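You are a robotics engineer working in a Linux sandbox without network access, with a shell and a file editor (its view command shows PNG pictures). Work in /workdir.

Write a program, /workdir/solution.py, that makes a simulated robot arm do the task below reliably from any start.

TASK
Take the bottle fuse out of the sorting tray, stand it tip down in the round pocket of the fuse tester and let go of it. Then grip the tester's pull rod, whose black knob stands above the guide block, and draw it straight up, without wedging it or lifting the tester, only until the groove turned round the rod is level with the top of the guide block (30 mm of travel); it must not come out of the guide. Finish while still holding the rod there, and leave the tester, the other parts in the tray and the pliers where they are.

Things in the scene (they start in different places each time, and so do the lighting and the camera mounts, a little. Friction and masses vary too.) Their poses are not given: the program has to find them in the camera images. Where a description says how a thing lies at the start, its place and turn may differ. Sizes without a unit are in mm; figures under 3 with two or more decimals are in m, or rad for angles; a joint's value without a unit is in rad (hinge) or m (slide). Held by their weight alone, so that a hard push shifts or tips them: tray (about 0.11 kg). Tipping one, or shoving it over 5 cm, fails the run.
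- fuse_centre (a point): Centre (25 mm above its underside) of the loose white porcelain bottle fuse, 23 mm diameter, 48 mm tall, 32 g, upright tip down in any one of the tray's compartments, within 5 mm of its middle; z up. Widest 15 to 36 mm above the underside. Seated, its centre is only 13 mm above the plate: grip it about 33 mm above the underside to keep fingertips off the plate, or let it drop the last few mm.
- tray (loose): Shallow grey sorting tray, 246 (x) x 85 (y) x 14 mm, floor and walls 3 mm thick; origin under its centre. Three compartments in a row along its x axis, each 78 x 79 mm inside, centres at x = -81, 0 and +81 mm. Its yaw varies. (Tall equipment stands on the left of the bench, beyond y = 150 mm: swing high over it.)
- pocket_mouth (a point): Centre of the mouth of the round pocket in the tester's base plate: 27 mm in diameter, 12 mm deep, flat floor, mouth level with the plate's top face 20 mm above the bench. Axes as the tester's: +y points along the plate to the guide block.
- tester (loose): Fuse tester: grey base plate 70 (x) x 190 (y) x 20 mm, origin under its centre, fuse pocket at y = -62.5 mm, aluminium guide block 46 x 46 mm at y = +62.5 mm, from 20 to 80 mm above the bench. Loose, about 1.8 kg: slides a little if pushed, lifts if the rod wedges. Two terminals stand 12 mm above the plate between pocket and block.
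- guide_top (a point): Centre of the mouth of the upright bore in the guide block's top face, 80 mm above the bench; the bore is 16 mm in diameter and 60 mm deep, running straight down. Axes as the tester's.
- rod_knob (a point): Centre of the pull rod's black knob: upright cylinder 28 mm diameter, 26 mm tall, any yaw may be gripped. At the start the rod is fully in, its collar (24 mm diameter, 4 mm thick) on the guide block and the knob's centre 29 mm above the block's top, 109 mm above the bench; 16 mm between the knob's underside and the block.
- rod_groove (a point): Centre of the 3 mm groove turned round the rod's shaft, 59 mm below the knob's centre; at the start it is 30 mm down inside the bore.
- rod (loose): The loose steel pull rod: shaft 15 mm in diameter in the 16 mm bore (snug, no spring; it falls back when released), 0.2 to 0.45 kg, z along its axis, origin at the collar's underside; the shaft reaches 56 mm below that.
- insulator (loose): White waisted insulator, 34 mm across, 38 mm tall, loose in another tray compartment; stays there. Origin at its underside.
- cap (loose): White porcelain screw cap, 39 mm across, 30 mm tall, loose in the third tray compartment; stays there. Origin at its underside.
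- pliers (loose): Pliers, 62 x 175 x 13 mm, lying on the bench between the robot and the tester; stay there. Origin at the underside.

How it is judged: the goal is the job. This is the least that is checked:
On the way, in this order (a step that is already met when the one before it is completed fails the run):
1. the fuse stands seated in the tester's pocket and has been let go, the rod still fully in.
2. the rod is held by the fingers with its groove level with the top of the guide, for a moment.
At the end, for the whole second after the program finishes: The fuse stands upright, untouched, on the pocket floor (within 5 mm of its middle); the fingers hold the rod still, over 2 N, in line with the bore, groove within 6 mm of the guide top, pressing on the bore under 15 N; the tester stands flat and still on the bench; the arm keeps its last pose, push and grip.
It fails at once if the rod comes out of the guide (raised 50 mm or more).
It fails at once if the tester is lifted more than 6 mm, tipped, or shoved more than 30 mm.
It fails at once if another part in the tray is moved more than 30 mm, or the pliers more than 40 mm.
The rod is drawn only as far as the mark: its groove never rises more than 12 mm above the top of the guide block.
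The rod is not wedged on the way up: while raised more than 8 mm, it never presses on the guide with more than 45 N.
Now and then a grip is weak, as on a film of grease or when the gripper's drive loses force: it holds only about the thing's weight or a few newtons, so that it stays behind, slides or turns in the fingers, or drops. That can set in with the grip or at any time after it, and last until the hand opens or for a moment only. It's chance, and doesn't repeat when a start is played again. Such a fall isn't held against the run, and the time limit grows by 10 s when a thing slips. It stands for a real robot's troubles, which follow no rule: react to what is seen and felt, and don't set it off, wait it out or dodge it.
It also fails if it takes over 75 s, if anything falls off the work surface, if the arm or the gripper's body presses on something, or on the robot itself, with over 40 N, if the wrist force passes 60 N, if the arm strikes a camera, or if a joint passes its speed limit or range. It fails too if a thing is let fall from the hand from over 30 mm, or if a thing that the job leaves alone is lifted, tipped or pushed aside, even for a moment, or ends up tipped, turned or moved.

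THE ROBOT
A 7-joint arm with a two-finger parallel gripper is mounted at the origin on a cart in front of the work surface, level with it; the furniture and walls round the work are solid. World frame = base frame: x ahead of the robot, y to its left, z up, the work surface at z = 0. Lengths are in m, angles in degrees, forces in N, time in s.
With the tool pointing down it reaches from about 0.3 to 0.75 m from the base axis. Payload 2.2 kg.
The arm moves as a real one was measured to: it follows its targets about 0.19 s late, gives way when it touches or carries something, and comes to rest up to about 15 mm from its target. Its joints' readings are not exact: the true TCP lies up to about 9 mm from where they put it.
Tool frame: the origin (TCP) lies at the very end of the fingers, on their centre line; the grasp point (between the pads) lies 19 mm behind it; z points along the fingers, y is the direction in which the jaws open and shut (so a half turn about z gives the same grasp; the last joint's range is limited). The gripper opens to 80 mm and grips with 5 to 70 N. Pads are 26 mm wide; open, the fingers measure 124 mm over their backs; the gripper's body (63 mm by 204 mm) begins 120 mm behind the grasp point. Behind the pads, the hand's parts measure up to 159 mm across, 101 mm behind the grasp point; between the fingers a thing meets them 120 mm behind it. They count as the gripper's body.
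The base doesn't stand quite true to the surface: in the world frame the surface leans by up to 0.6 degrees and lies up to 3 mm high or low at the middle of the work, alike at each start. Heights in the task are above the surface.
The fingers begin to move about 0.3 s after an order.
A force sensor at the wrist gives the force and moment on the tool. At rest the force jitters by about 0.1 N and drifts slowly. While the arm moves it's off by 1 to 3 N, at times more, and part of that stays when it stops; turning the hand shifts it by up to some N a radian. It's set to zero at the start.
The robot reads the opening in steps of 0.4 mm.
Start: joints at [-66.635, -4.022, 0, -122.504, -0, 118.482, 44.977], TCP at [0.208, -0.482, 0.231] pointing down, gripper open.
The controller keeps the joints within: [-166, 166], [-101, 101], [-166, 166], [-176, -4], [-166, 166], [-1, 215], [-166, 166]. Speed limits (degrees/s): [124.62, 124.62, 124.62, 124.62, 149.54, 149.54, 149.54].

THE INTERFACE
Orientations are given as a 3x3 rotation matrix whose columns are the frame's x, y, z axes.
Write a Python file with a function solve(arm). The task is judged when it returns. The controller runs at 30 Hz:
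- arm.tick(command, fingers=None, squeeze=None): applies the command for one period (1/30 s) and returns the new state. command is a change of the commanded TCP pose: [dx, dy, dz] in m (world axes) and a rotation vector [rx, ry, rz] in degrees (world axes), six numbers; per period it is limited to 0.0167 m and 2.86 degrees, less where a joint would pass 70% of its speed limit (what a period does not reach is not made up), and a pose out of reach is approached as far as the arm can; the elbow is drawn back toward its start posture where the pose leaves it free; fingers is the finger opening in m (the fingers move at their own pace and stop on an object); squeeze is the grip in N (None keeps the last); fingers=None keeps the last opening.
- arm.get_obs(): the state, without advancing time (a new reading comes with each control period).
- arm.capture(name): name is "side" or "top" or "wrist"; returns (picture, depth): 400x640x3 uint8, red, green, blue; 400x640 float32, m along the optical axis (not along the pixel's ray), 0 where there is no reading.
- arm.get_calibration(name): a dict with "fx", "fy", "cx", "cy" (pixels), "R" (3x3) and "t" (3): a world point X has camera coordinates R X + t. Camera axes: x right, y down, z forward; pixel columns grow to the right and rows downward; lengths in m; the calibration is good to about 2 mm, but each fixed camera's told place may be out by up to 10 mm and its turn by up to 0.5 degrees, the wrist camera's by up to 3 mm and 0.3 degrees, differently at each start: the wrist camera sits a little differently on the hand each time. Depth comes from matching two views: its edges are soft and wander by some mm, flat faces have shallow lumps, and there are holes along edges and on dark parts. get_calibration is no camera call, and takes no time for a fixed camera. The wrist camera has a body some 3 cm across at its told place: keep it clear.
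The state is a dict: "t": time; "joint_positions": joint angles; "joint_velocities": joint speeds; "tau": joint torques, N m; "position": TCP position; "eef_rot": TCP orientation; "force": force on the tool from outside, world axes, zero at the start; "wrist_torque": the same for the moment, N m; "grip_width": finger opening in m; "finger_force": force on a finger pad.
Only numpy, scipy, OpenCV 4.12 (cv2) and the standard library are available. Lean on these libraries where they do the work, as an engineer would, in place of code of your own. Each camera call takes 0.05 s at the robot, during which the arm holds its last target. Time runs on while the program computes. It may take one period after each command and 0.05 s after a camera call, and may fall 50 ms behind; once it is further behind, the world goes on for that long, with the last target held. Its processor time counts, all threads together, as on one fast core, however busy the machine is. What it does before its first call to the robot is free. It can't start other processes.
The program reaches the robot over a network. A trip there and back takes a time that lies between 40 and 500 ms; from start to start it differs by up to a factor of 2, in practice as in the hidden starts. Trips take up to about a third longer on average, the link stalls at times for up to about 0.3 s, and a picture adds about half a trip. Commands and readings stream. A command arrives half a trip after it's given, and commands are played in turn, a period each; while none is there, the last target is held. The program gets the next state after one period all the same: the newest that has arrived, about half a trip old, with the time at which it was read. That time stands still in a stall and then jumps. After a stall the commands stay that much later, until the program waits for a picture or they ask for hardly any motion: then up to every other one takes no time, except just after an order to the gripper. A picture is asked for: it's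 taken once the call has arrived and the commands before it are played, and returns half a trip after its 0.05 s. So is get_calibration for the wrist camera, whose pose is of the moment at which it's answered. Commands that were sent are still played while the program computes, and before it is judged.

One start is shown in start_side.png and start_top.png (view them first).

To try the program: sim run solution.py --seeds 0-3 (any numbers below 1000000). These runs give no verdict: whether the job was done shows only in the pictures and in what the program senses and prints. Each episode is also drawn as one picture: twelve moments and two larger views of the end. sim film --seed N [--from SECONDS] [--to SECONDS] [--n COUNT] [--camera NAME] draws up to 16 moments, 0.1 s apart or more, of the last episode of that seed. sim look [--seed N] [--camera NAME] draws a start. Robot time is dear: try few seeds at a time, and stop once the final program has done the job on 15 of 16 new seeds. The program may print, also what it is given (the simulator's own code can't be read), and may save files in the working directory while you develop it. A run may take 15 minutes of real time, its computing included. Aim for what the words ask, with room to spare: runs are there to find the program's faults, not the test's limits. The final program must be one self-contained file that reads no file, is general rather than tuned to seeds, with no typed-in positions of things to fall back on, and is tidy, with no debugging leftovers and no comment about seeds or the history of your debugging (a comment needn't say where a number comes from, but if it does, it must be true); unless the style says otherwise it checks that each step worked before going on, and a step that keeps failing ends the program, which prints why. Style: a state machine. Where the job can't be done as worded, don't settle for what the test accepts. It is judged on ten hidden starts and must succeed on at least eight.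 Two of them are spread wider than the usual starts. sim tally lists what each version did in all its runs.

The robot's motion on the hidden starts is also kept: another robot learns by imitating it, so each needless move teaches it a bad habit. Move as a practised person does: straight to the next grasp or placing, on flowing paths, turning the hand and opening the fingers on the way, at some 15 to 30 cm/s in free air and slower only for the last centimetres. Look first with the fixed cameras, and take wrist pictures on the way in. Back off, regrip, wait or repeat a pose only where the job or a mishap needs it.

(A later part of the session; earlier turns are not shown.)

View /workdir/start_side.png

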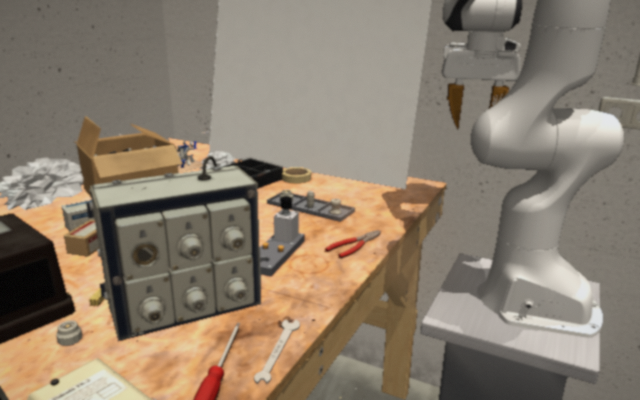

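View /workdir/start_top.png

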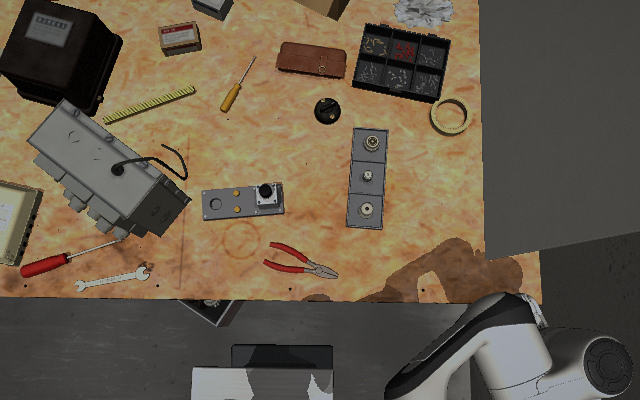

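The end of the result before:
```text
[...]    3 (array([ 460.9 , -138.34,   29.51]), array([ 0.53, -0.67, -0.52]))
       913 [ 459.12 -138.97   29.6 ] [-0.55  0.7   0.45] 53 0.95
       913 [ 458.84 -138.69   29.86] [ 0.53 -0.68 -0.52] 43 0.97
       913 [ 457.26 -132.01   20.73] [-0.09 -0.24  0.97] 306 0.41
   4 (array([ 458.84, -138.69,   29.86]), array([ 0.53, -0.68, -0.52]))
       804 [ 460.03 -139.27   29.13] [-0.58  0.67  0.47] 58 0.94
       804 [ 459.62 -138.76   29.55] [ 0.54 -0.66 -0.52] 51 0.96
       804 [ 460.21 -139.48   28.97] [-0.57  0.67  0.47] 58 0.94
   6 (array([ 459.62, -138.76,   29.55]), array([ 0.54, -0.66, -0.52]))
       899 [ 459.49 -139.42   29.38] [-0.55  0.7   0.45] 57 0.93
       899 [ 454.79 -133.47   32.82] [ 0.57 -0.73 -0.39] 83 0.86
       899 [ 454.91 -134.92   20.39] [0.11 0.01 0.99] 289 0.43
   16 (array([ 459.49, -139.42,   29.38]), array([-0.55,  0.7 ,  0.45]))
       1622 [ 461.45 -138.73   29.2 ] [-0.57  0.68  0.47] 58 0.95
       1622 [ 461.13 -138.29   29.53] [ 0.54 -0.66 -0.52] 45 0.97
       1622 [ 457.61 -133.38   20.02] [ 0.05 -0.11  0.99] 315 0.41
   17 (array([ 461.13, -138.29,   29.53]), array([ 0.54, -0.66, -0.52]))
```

```bash
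cd /workdir && (cat solution.py tail.py inj.py; echo "INJ=[('carry_fuse',24,7,.03)]") > dev.py && sim run dev.py --seeds 10 | cut -c1-460 | grep -v "find_top"; sim run dev.py --seeds 14 | cut -c1-460| grep -v "find_top"
```

```text
seed 10: ran (56.95 s, 0.66 s of it while the program computed)
  peaks (forces smoothed over 0.04 s; joint_speed as a share of its limit): {'wrist_N': 6.69, 'joint_speed': 0.71}
  printed:
    INJECT carry_fuse
       find_held_fuse  -> None hand [ 451.48 -145.1    82.65]
    9.0 s: the fuse slipped out of the fingers
       find_stray_fuse  -> (array([ 461.28, -127.04,   30.87]), array([ 0.55, -0.83,  0.01])) hand [ 452.43 -143.77   82.  ]
       find_stray_fuse  -> (array([ 460.86, -127.64,   30.82]), array([ 0.54, -0.84,  0.02])) hand [ 462.8  -127.64   89.49]
    20.9 s: the fuse was set down to be gripped anew
       find_stray_fuse  -> (array([493.28,  -5.67,  10.84]), array([ 0.54, -0.84,  0.02])) hand [493.44  -5.28  91.62]
    40.3 s: the fuse was set down to be gripped anew
       find_held_fuse  -> (array([-2.37, -0.14, -7.02]), array([-0.02,  0.01, -1.  ])) hand [ 475.48 -155.08   75.45]
       find_pocket [ 468.17 -143.67] -> [ 467.06 -142.8 ] hand [ 475.48 -155.08   75.45]
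    Done: the fuse is seated and the rod is held 31.2 mm up.
    survey@0.0 approach_fuse@0.0 grasp_fuse@3.5 carry_fuse@5.4 aim_fuse@6.9 search_fuse@9.0 approach_fuse@9.2 pick_lying_fuse@10.3 set_fuse_down@15.6 approach_fuse@20.9 pick_lying_fuse@22.1 set_fuse_down@30.8 approach_fuse@40.3 grasp_fuse@41.9 carry_fuse@44.0 aim_fuse@45.0 insert_fuse@45.6 release_fuse@47.1 approach_knob@48.2 grasp_knob@50.2 draw_rod@52.4 check_rod@54.8 end@55.0
    r83576
seed 10 drawn, picture: /workdir/pics/film_55_10.png
1 run
seed 14: ran (41.77 s, 0.45 s of it while the program computed)
  peaks (forces smoothed over 0.04 s; joint_speed as a share of its limit): {'wrist_N': 4.25, 'joint_speed': 0.51}
  printed:
    INJECT carry_fuse
    8.0 s: the fuse slipped out of the fingers
       find_stray_fuse  -> (array([ 562.77, -152.71,   10.93]), array([-0.38,  0.93,  0.  ])) hand [595.63 -30.75 169.89]
       find_stray_fuse  -> (array([ 565.25, -153.6 ,   10.97]), array([-0.38,  0.93,  0.01])) hand [ 563.31 -153.15   87.41]
    25.4 s: the fuse was set down to be gripped anew
       find_held_fuse  -> (array([ 0.12, -0.12, -4.56]), array([-0.03, -0.  , -1.  ])) hand [622.1   24.71  76.72]
       find_pocket [615.29  36.73] -> [619.34  36.27] hand [622.1   24.71  76.72]
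    Done: the fuse is seated and the rod is held 29.8 mm up.
    survey@0.0 approach_fuse@0.0 grasp_fuse@3.5 carry_fuse@5.4 search_fuse@8.0 approach_fuse@8.2 pick_lying_fuse@10.1 set_fuse_down@18.5 approach_fuse@25.4 grasp_fuse@27.4 carry_fuse@29.7 aim_fuse@31.4 insert_fuse@32.1 release_fuse@33.6 approach_knob@34.5 grasp_knob@36.4 draw_rod@38.3 check_rod@39.6 end@39.9
    r06704
seed 14 drawn, picture: /workdir/pics/film_56_14.png
1 run
```

```bash
cd /workdir && python3 -m pyflakes solution.py 2>&1 | head; awk 'length>120' solution.py; sim run solution.py --seeds 120-123
```

```text
seed 120: ran (18.4 s, 0.12 s of it while the program computed)
  peaks (forces smoothed over 0.04 s; joint_speed as a share of its limit): {'wrist_N': 4.2, 'joint_speed': 0.21}
  printed:
    Done: the fuse is seated and the rod is held 30.5 mm up.
seed 121: ran (18.32 s, 0.07 s of it while the program computed)
  peaks (forces smoothed over 0.04 s; joint_speed as a share of its limit): {'wrist_N': 2.6, 'joint_speed': 0.26}
  printed:
    Done: the fuse is seated and the rod is held 31.5 mm up.
seed 122: ran (23.8 s, 0.11 s of it while the program computed)
  peaks (forces smoothed over 0.04 s; joint_speed as a share of its limit): {'wrist_N': 4.59, 'joint_speed': 0.33}
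  printed:
    15.6 s: the rod binds or the grip on it gave way
    Done: the fuse is seated and the rod is held 31.0 mm up.
seed 123: ran (17.03 s, 0.1 s of it while the program computed)
  peaks (forces smoothed over 0.04 s; joint_speed as a share of its limit): {'wrist_N': 4.43, 'joint_speed': 0.22}
  printed:
    Done: the fuse is seated and the rod is held 31.1 mm up.
seed 120 drawn, picture: /workdir/pics/film_60_120.png
seed 121 drawn, picture: /workdir/pics/film_60_121.png
seed 122 drawn, picture: /workdir/pics/film_60_122.png
seed 123 drawn, picture: /workdir/pics/film_60_123.png
4 run
```

```bash
cd /workdir && sim run solution.py --seeds 124-129
```

View /workdir/pics/film_60_122.png

```text
seed 124: ran (20.23 s, 0.1 s of it while the program computed)
  peaks (forces smoothed over 0.04 s; joint_speed as a share of its limit): {'wrist_N': 3.65, 'joint_speed': 0.22}
  printed:
    Done: the fuse is seated and the rod is held 30.6 mm up.
seed 125: ran (18.21 s, 0.12 s of it while the program computed)
  peaks (forces smoothed over 0.04 s; joint_speed as a share of its limit): {'wrist_N': 4.25, 'joint_speed': 0.36}
  printed:
    Done: the fuse is seated and the rod is held 30.1 mm up.
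seed 126: ran (18.12 s, 0.12 s of it while the program computed)
  peaks (forces smoothed over 0.04 s; joint_speed as a share of its limit): {'wrist_N': 3.99, 'joint_speed': 0.36}
  printed:
    Done: the fuse is seated and the rod is held 27.3 mm up.
seed 127: ran (17.03 s, 0.06 s of it while the program computed)
  peaks (forces smoothed over 0.04 s; joint_speed as a share of its limit): {'wrist_N': 3.57, 'joint_speed': 0.39}
  printed:
    Done: the fuse is seated and the rod is held 30.3 mm up.
seed 128: ran (18.17 s, 0.05 s of it while the program computed)
  peaks (forces smoothed over 0.04 s; joint_speed as a share of its limit): {'wrist_N': 3.35, 'joint_speed': 0.21}
  printed:
    Done: the fuse is seated and the rod is held 30.3 mm up.
seed 129: ran (17.5 s, 0.06 s of it while the program computed)
  peaks (forces smoothed over 0.04 s; joint_speed as a share of its limit): {'wrist_N': 2.8, 'joint_speed': 0.33}
  printed:
    Done: the fuse is seated and the rod is held 31.2 mm up.
seed 124 drawn, picture: /workdir/pics/film_66_124.png
seed 125 drawn, picture: /workdir/pics/film_66_125.png
seed 126 drawn, picture: /workdir/pics/film_66_126.png
seed 127 drawn, picture: /workdir/pics/film_66_127.png
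seed 128 drawn, picture: /workdir/pics/film_66_128.png
seed 129 drawn, picture: /workdir/pics/film_66_129.png
6 run
```

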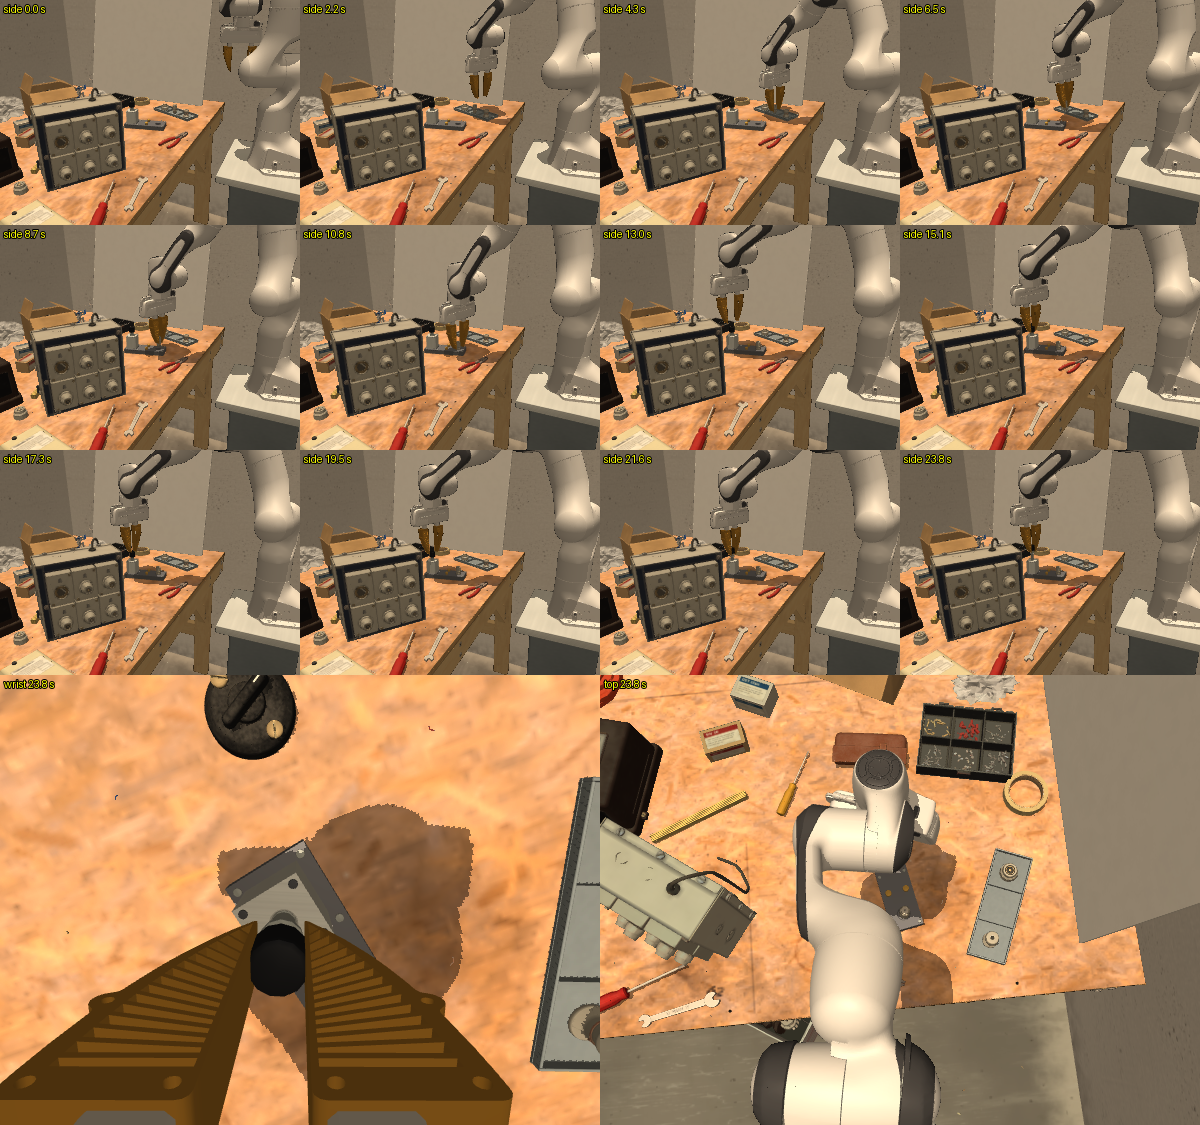

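```bash
cd /workdir && sim run solution.py --seeds 130-135; sim tally | tail -60
```

```text
seed 130: ran (17.82 s, 0.06 s of it while the program computed)
  peaks (forces smoothed over 0.04 s; joint_speed as a share of its limit): {'wrist_N': 3.69, 'joint_speed': 0.31}
  printed:
    Done: the fuse is seated and the rod is held 29.5 mm up.
seed 131: ran (17.68 s, 0.05 s of it while the program computed)
  peaks (forces smoothed over 0.04 s; joint_speed as a share of its limit): {'wrist_N': 3.99, 'joint_speed': 0.38}
  printed:
    Done: the fuse is seated and the rod is held 30.1 mm up.
seed 132: ran (18.14 s, 0.07 s of it while the program computed)
  peaks (forces smoothed over 0.04 s; joint_speed as a share of its limit): {'wrist_N': 2.79, 'joint_speed': 0.35}
  printed:
    Done: the fuse is seated and the rod is held 30.3 mm up.
seed 133: ran (26.02 s, 0.16 s of it while the program computed)
  peaks (forces smoothed over 0.04 s; joint_speed as a share of its limit): {'wrist_N': 4.51, 'joint_speed': 0.38}
  printed:
    17.2 s: the rod slid in the fingers
    Done: the fuse is seated and the rod is held 30.1 mm up.
seed 134: ran (16.07 s, 0.06 s of it while the program computed)
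  peaks (forces smoothed over 0.04 s; joint_speed as a share of its limit): {'wrist_N': 3.6, 'joint_speed': 0.38}
  printed:
    Done: the fuse is seated and the rod is held 30.6 mm up.
seed 135: ran (19.77 s, 0.05 s of it while the program computed)
  peaks (forces smoothed over 0.04 s; joint_speed as a share of its limit): {'wrist_N': 3.04, 'joint_speed': 0.4}
  printed:
    Done: the fuse is seated and the rod is held 30.1 mm up.
seed 130 drawn, picture: /workdir/pics/film_72_130.png
seed 131 drawn, picture: /workdir/pics/film_72_131.png
seed 132 drawn, picture: /workdir/pics/film_72_132.png
seed 133 drawn, picture: /workdir/pics/film_72_133.png
seed 134 drawn, picture: /workdir/pics/film_72_134.png
seed 135 drawn, picture: /workdir/pics/film_72_135.png
6 run
versions 1-4: 12 runs
version 5, dev.py: 4 runs, on seeds 2-5; peak wrist force 2 N, highest fall 52 mm, largest shift of a thing to be left alone 0 mm
version 6, dev.py: 4 runs, on seeds 6-9; peak wrist force 4 N, highest fall 0 mm, largest shift of a thing to be left alone 0 mm
version 7, dev.py: 3 runs, on seeds 10-12; peak wrist force 8 N, highest fall 99 mm, largest shift of a thing to be left alone 3 mm
version 8, dev.py: 3 runs, on seeds 10-12; peak wrist force 10 N, highest fall 82 mm, largest shift of a thing to be left alone 15 mm
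version 9, dev.py: 3 runs, on seeds 10-12; peak wrist force 8 N, highest fall 106 mm, largest shift of a thing to be left alone 8 mm
version 10, solution.py: 4 runs, on seeds 100-103; peak wrist force 2 N, highest fall 0 mm, largest shift of a thing to be left alone 0 mm
version 11, solution.py: 16 runs, on seeds 104-119; peak wrist force 18 N, highest fall 1 mm, largest shift of a thing to be left alone 0 mm
version 12, dev.py: 1 runs, on seeds 118; peak wrist force 18 N, highest fall 0 mm, largest shift of a thing to be left alone 0 mm
version 13, dev.py: 2 runs, on seeds 113,118; peak wrist force 4 N, highest fall 0 mm, largest shift of a thing to be left alone 0 mm
version 14, dev.py: 2 runs, on seeds 10,13; peak wrist force 4 N, highest fall 40 mm, largest shift of a thing to be left alone 0 mm
version 15, dev.py: 2 runs, on seeds 10,14; peak wrist force 7 N, highest fall 111 mm, largest shift of a thing to be left alone 0 mm
version 16, solution.py as it stands: 16 runs, on seeds 120-135; peak wrist force 5 N, highest fall 1 mm, largest shift of a thing to be left alone 3 mm
```

```bash
cd /workdir && sim tally --help 2>&1 | head -20; sim film --help 2>&1 | head -20; python3 - <<'E'
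import cv2,glob,numpy as np
fs=[glob.glob(f'pics/film_*_{s}.png')[-1] for s in range(120,136)]
ims=[cv2.imread(f)[675:,:] for f in fs]
for k in (0,1):
    t=[cv2.resize(i,(900,338)) for i in ims[8*k:8*k+8]]
    for j,i in enumerate(t): cv2.putText(i,str(120+8*k+j),(10,50),0,1,(255,0,0),2)
    cv2.imwrite(f'm{k}.png',np.vstack([np.hstack(t[i:i+2]) for i in range(0,8,2)]))
E
```

View /workdir/m0.png

View /workdir/m1.png

```text
usage: sim tally [-h] [program]

positional arguments:
  program

options:
  -h, --help  show this help message and exit
usage: sim film [-h] [--seed SEED] [--from START] [--to STOP] [--n N]
                [--camera CAMERA]

options:
  -h, --help       show this help message and exit
  --seed SEED
  --from START
  --to STOP
  --n N
  --camera CAMERA
```

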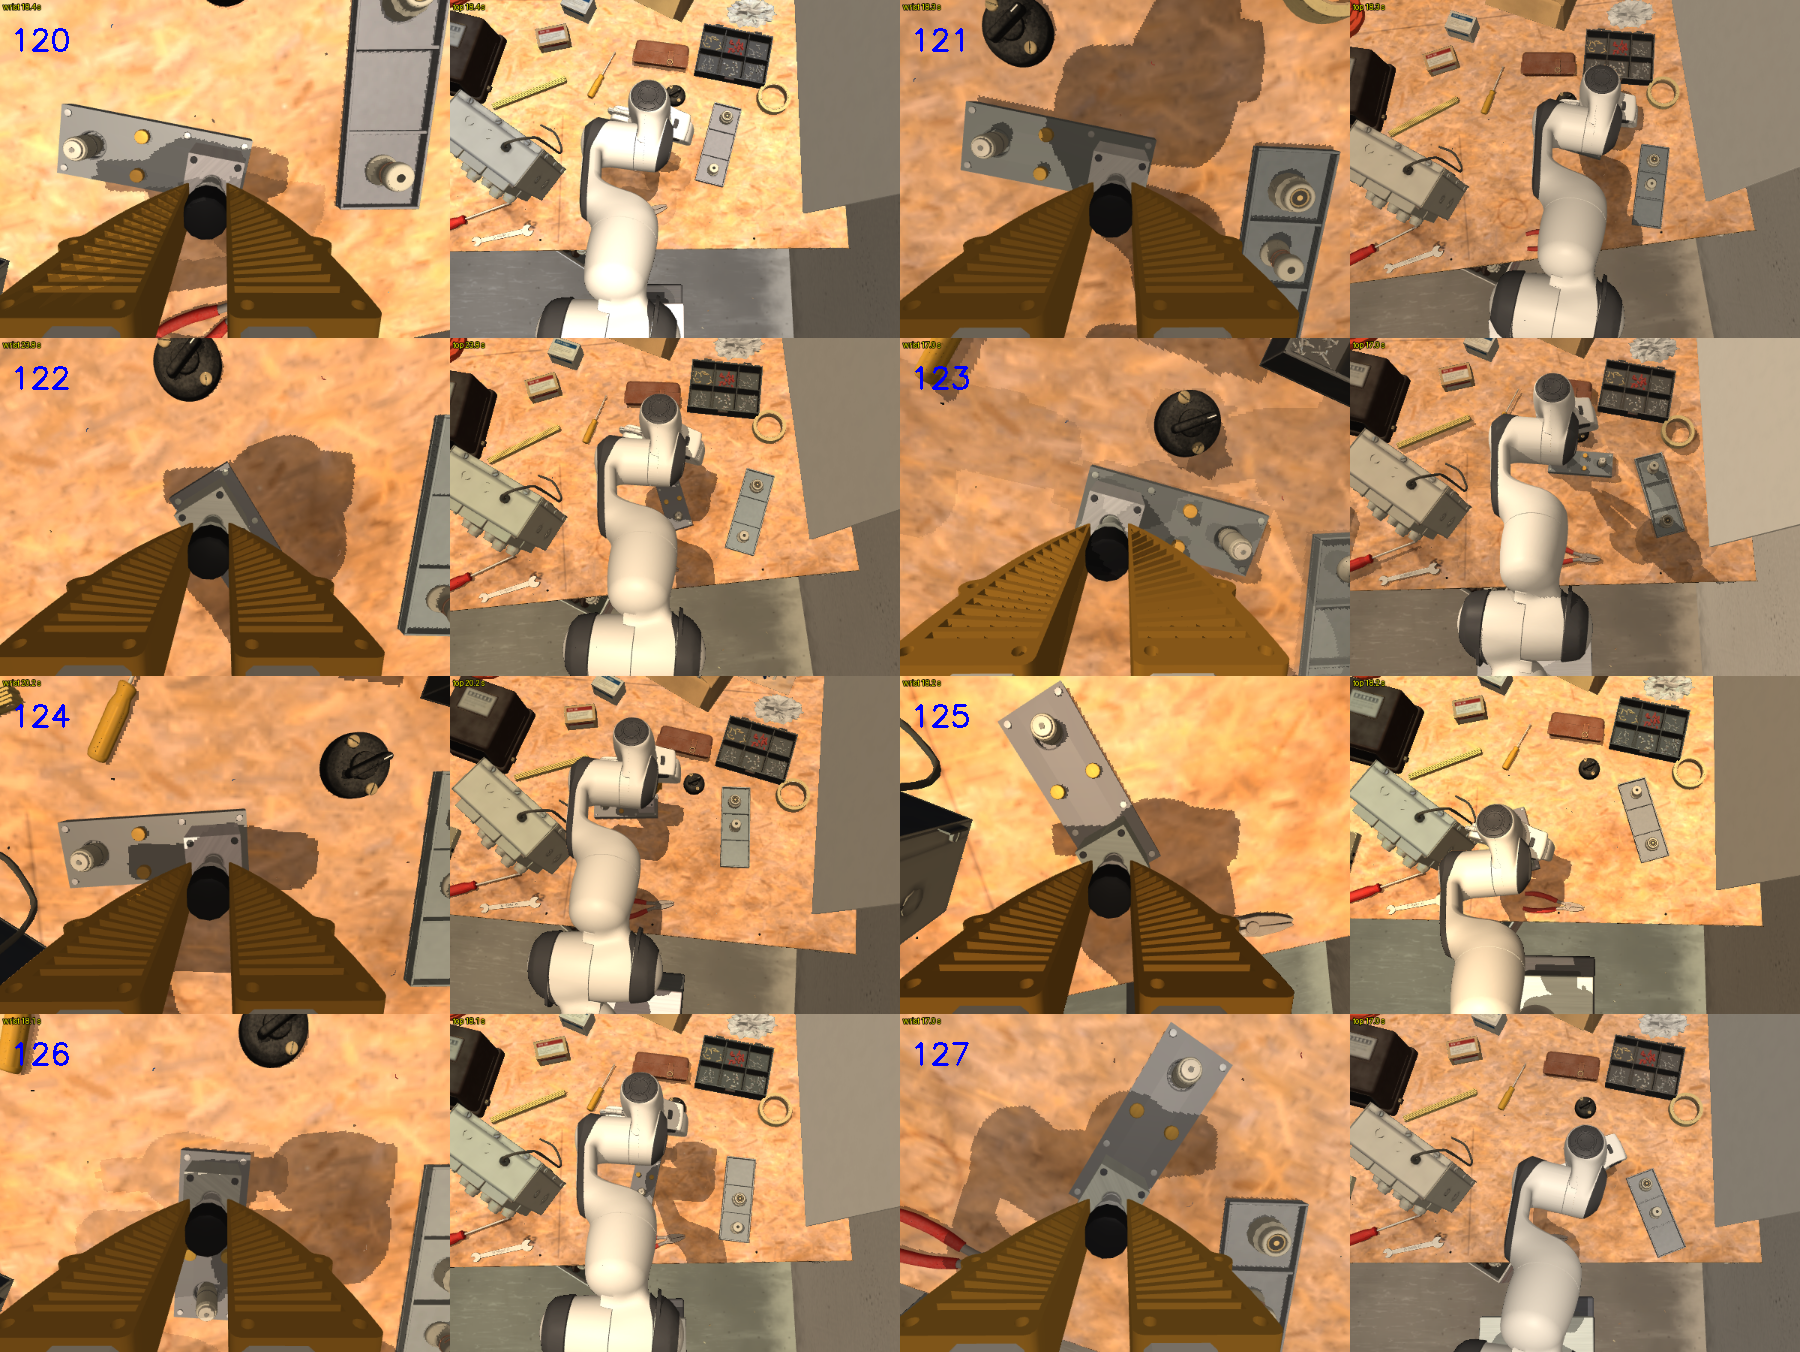

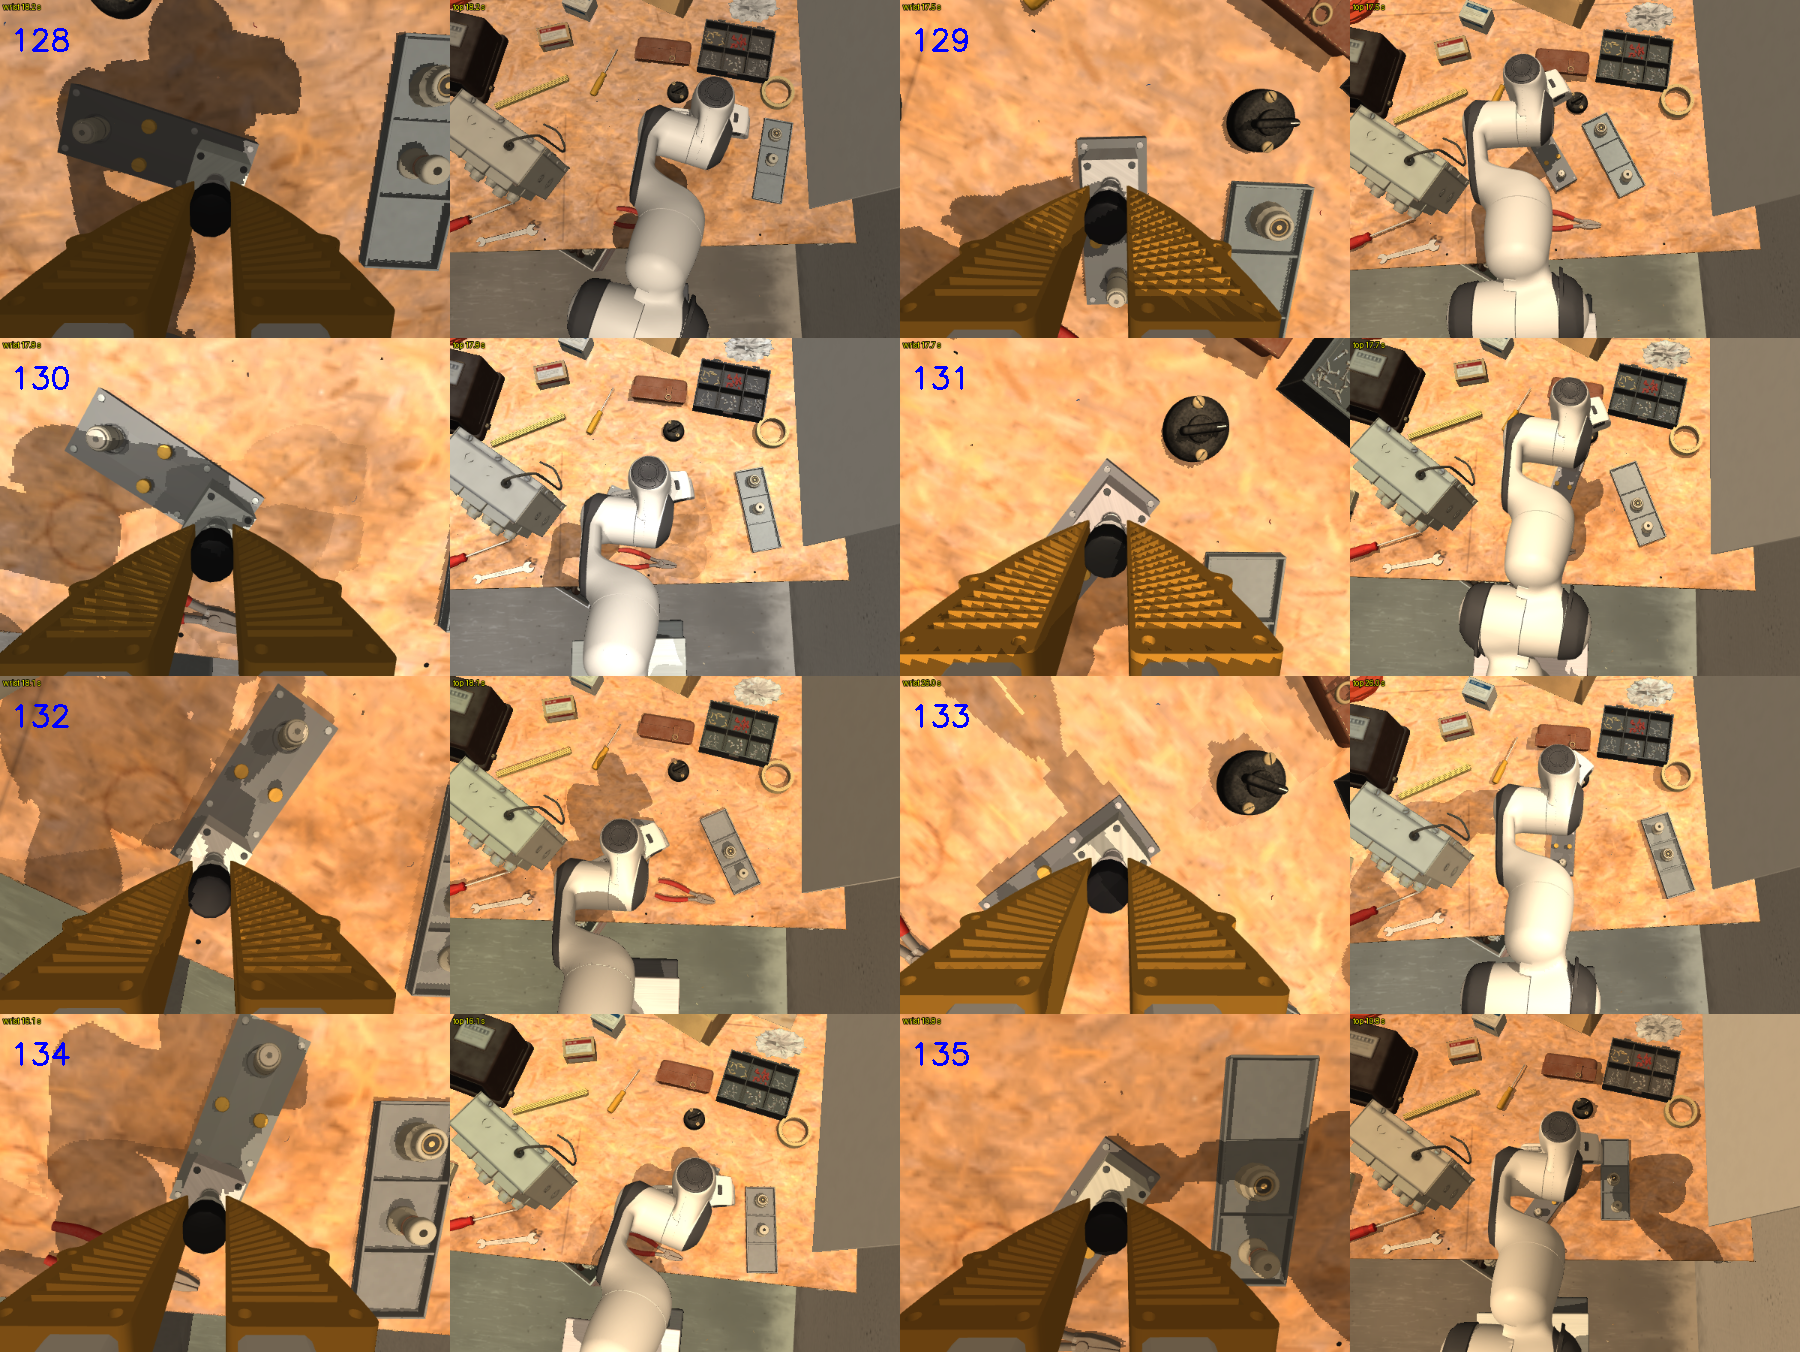

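```bash
cd /workdir && for s in $(seq 120 135); do sim film --seed $s --n 2 --camera top; done; python3 - <<'E'
import cv2,glob
f=sorted(glob.glob('pics/part_*_120.png'))[-1];print(cv2.imread(f).shape)
E
```

```text
picture: /workdir/pics/part_8_120.png
picture: /workdir/pics/part_9_121.png
picture: /workdir/pics/part_10_122.png
picture: /workdir/pics/part_11_123.png
picture: /workdir/pics/part_12_124.png
picture: /workdir/pics/part_13_125.png
picture: /workdir/pics/part_14_126.png
picture: /workdir/pics/part_15_127.png
picture: /workdir/pics/part_16_128.png
picture: /workdir/pics/part_17_129.png
picture: /workdir/pics/part_18_130.png
picture: /workdir/pics/part_19_131.png
picture: /workdir/pics/part_20_132.png
picture: /workdir/pics/part_21_133.png
picture: /workdir/pics/part_22_134.png
picture: /workdir/pics/part_23_135.png
(450, 1200, 3)
```

```bash
cd /workdir && python3 - <<'E'
import cv2,glob,numpy as np
t=[]
for s in range(120,136):
    im=cv2.imread(glob.glob(f'pics/part_*_{s}.png')[-1]).astype(int)
    a,b=im[:,:600],im[:,600:]
    d=np.clip(128+2*(b-a),0,255).astype(np.uint8)[90:370,120:480]
    d=cv2.resize(d,None,fx=1.35,fy=1.35);cv2.putText(d,str(s),(10,30),0,1,(255,0,0),2);t.append(d)
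cv2.imwrite('a.png',np.vstack([np.hstack(t[i:i+4]) for i in range(0,16,4)]))
E
```

View /workdir/a.png

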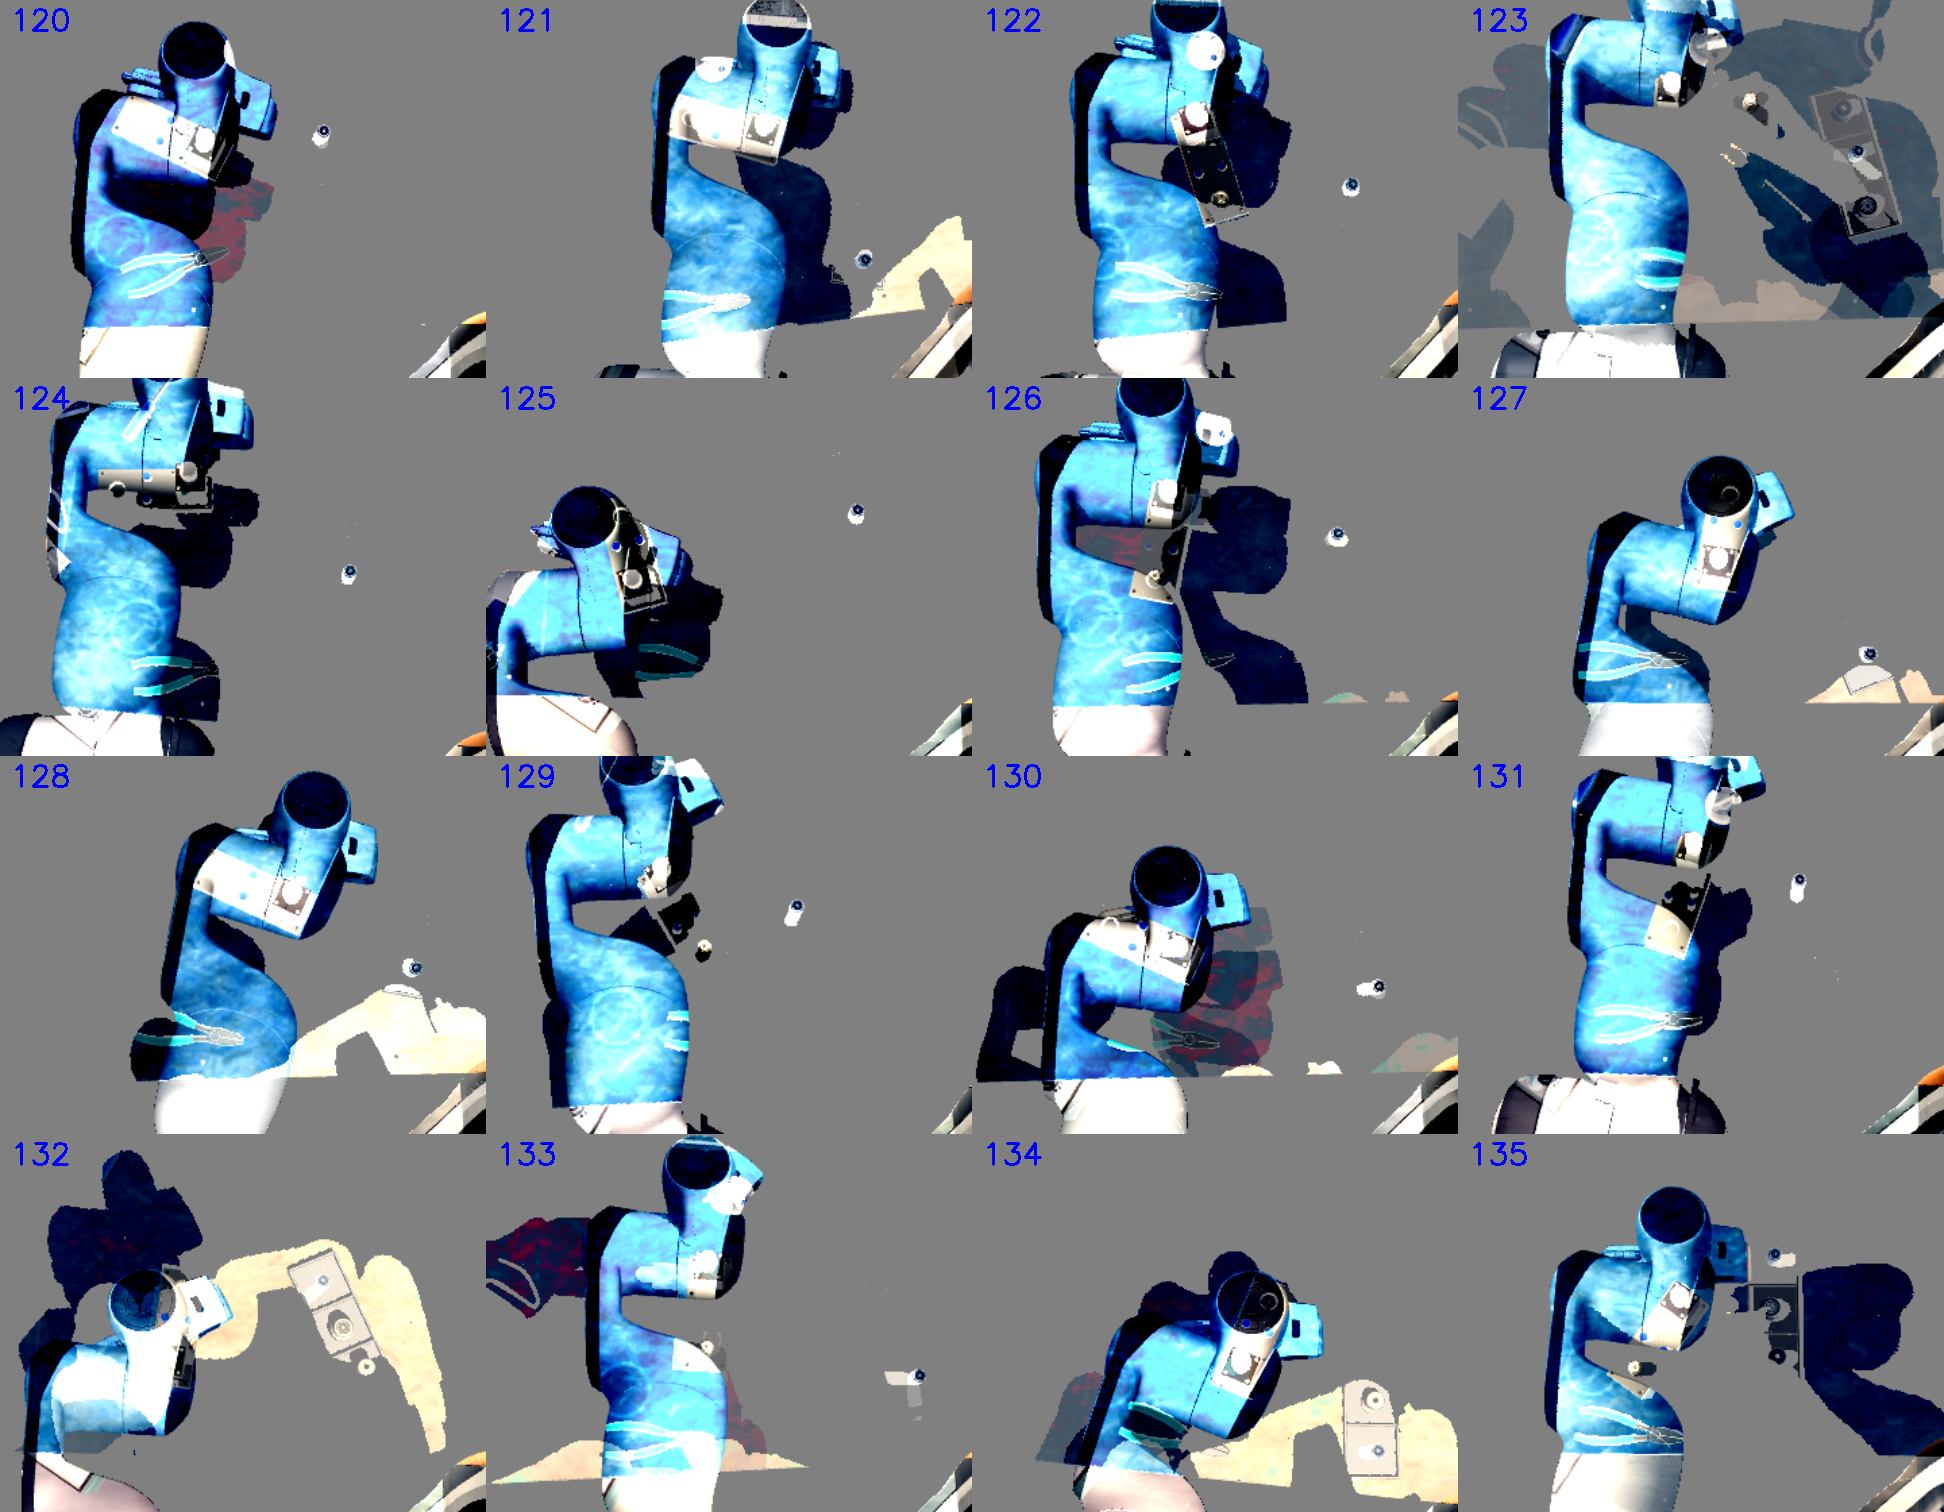

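```bash
cd /workdir && python3 - <<'E'
import cv2,glob,numpy as np
im=cv2.imread(glob.glob('pics/part_*_122.png')[-1])
a,b=im[:,:600],im[:,600:]
c=lambda i:cv2.resize(i[160:280,250:350],None,fx=6,fy=6,interpolation=cv2.INTER_CUBIC)
cv2.imwrite('a.png',np.hstack([c(a),c(b),c(np.clip(128+2*(b.astype(int)-a),0,255).astype(np.uint8))]))
E
sim film --seed 122 --from 13 --to 23.5 --n 16 --camera wrist
```

View /workdir/a.png

View /workdir/pics/part_24_122.png

```text
picture: /workdir/pics/part_24_122.png
```

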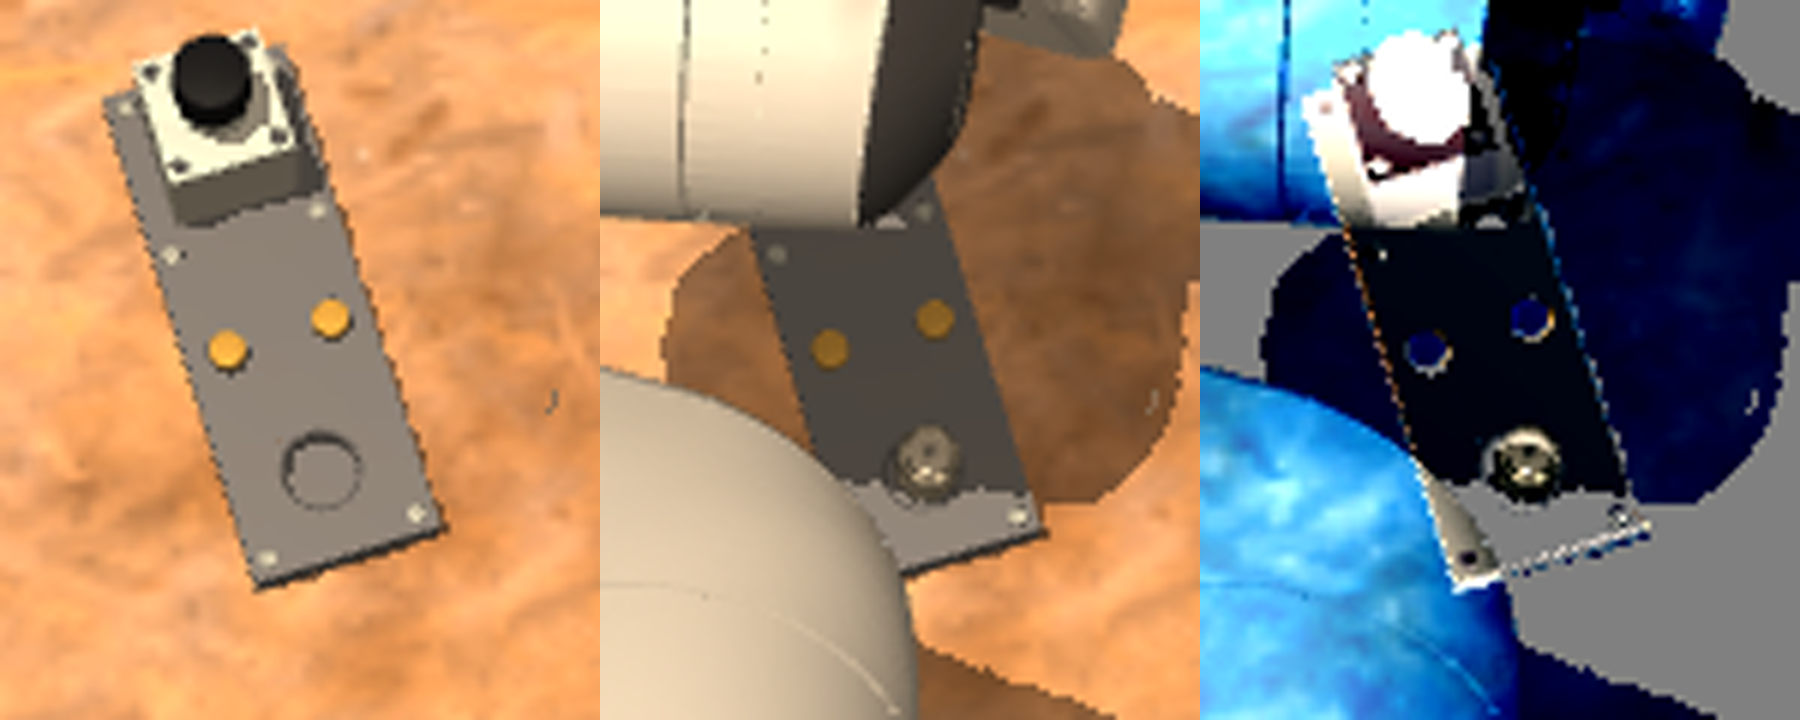

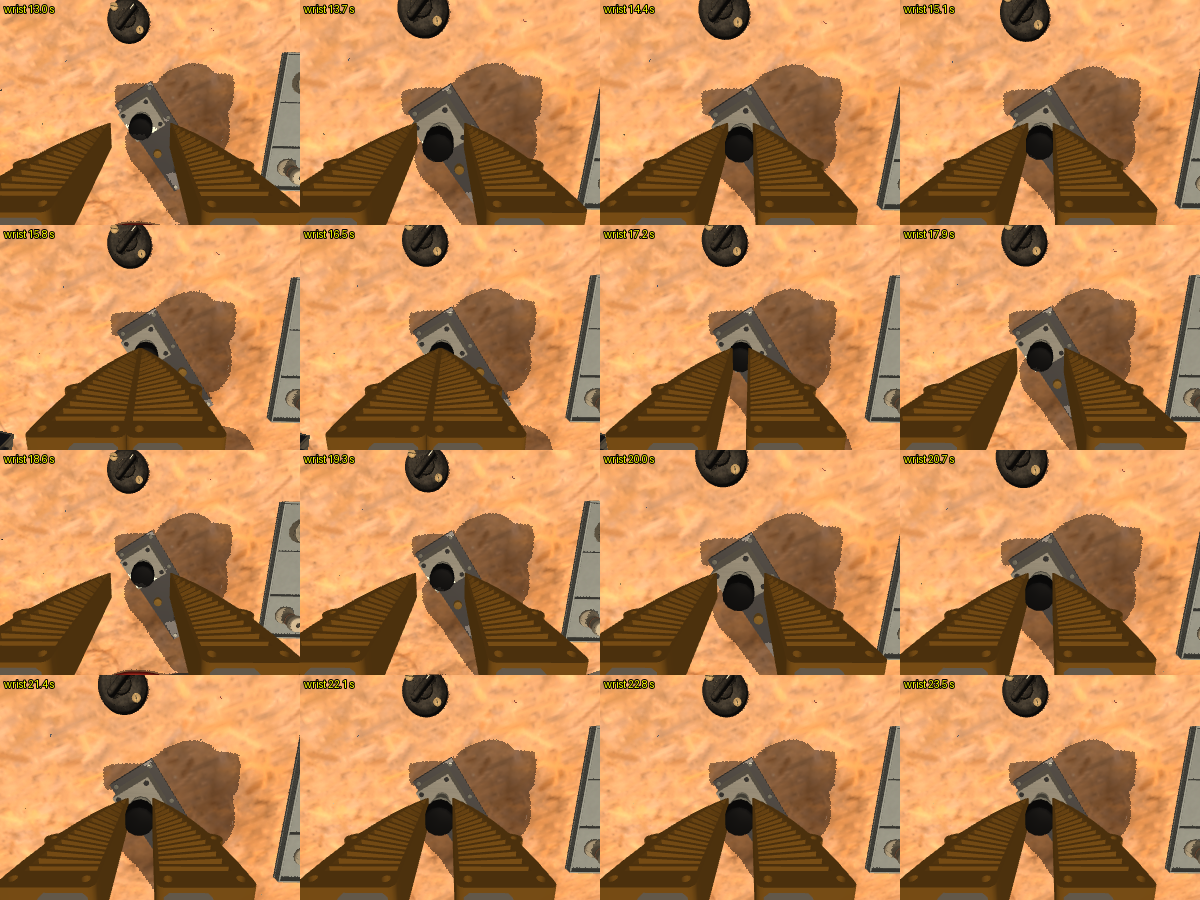

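```bash
cd /workdir && for r in "0 13.9" "13.9 15.0" "15.0 16.0" "16.0 20.0" "20.0 23.5"; do set -- $r; sim film --seed 122 --from $1 --to $2 --n 2 --camera top; done; python3 - <<'E'
import cv2,numpy as np
t=[]
for k in range(25,30):
    im=cv2.imread(f'pics/part_{k}_122.png').astype(int);a,b=im[:,:600],im[:,600:]
    t.append(cv2.resize(np.clip(128+2*(b-a),0,255).astype(np.uint8)[190:270,265:335],None,fx=5,fy=5,interpolation=0))
cv2.imwrite('a.png',np.hstack(t))
E
```

View /workdir/a.png

```text
picture: /workdir/pics/part_25_122.png
picture: /workdir/pics/part_26_122.png
picture: /workdir/pics/part_27_122.png
picture: /workdir/pics/part_28_122.png
picture: /workdir/pics/part_29_122.png
```

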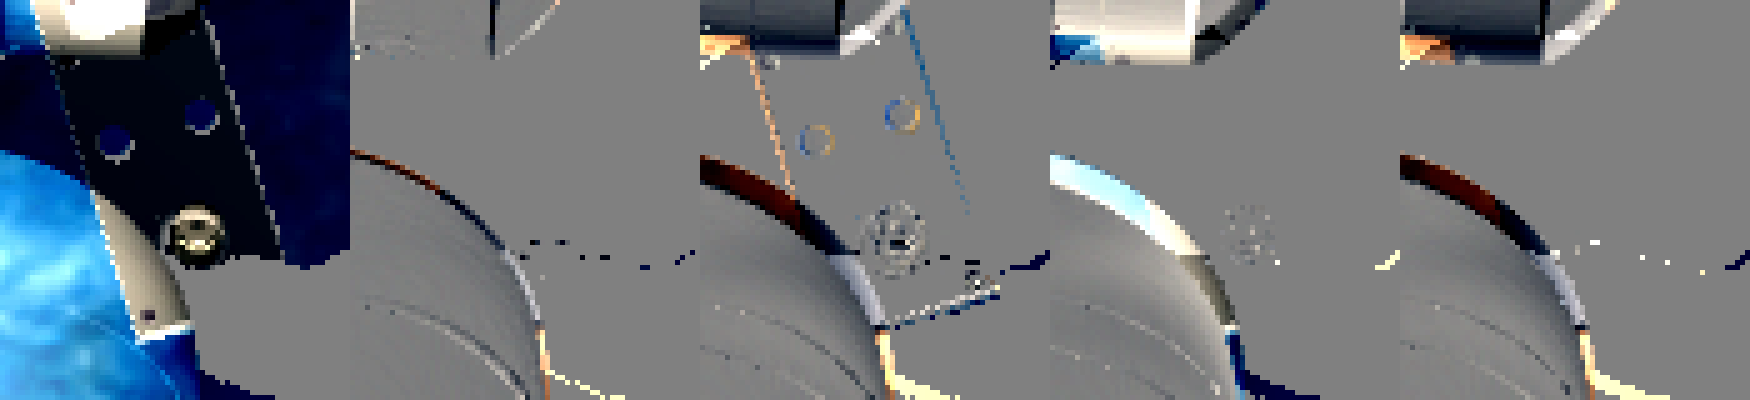

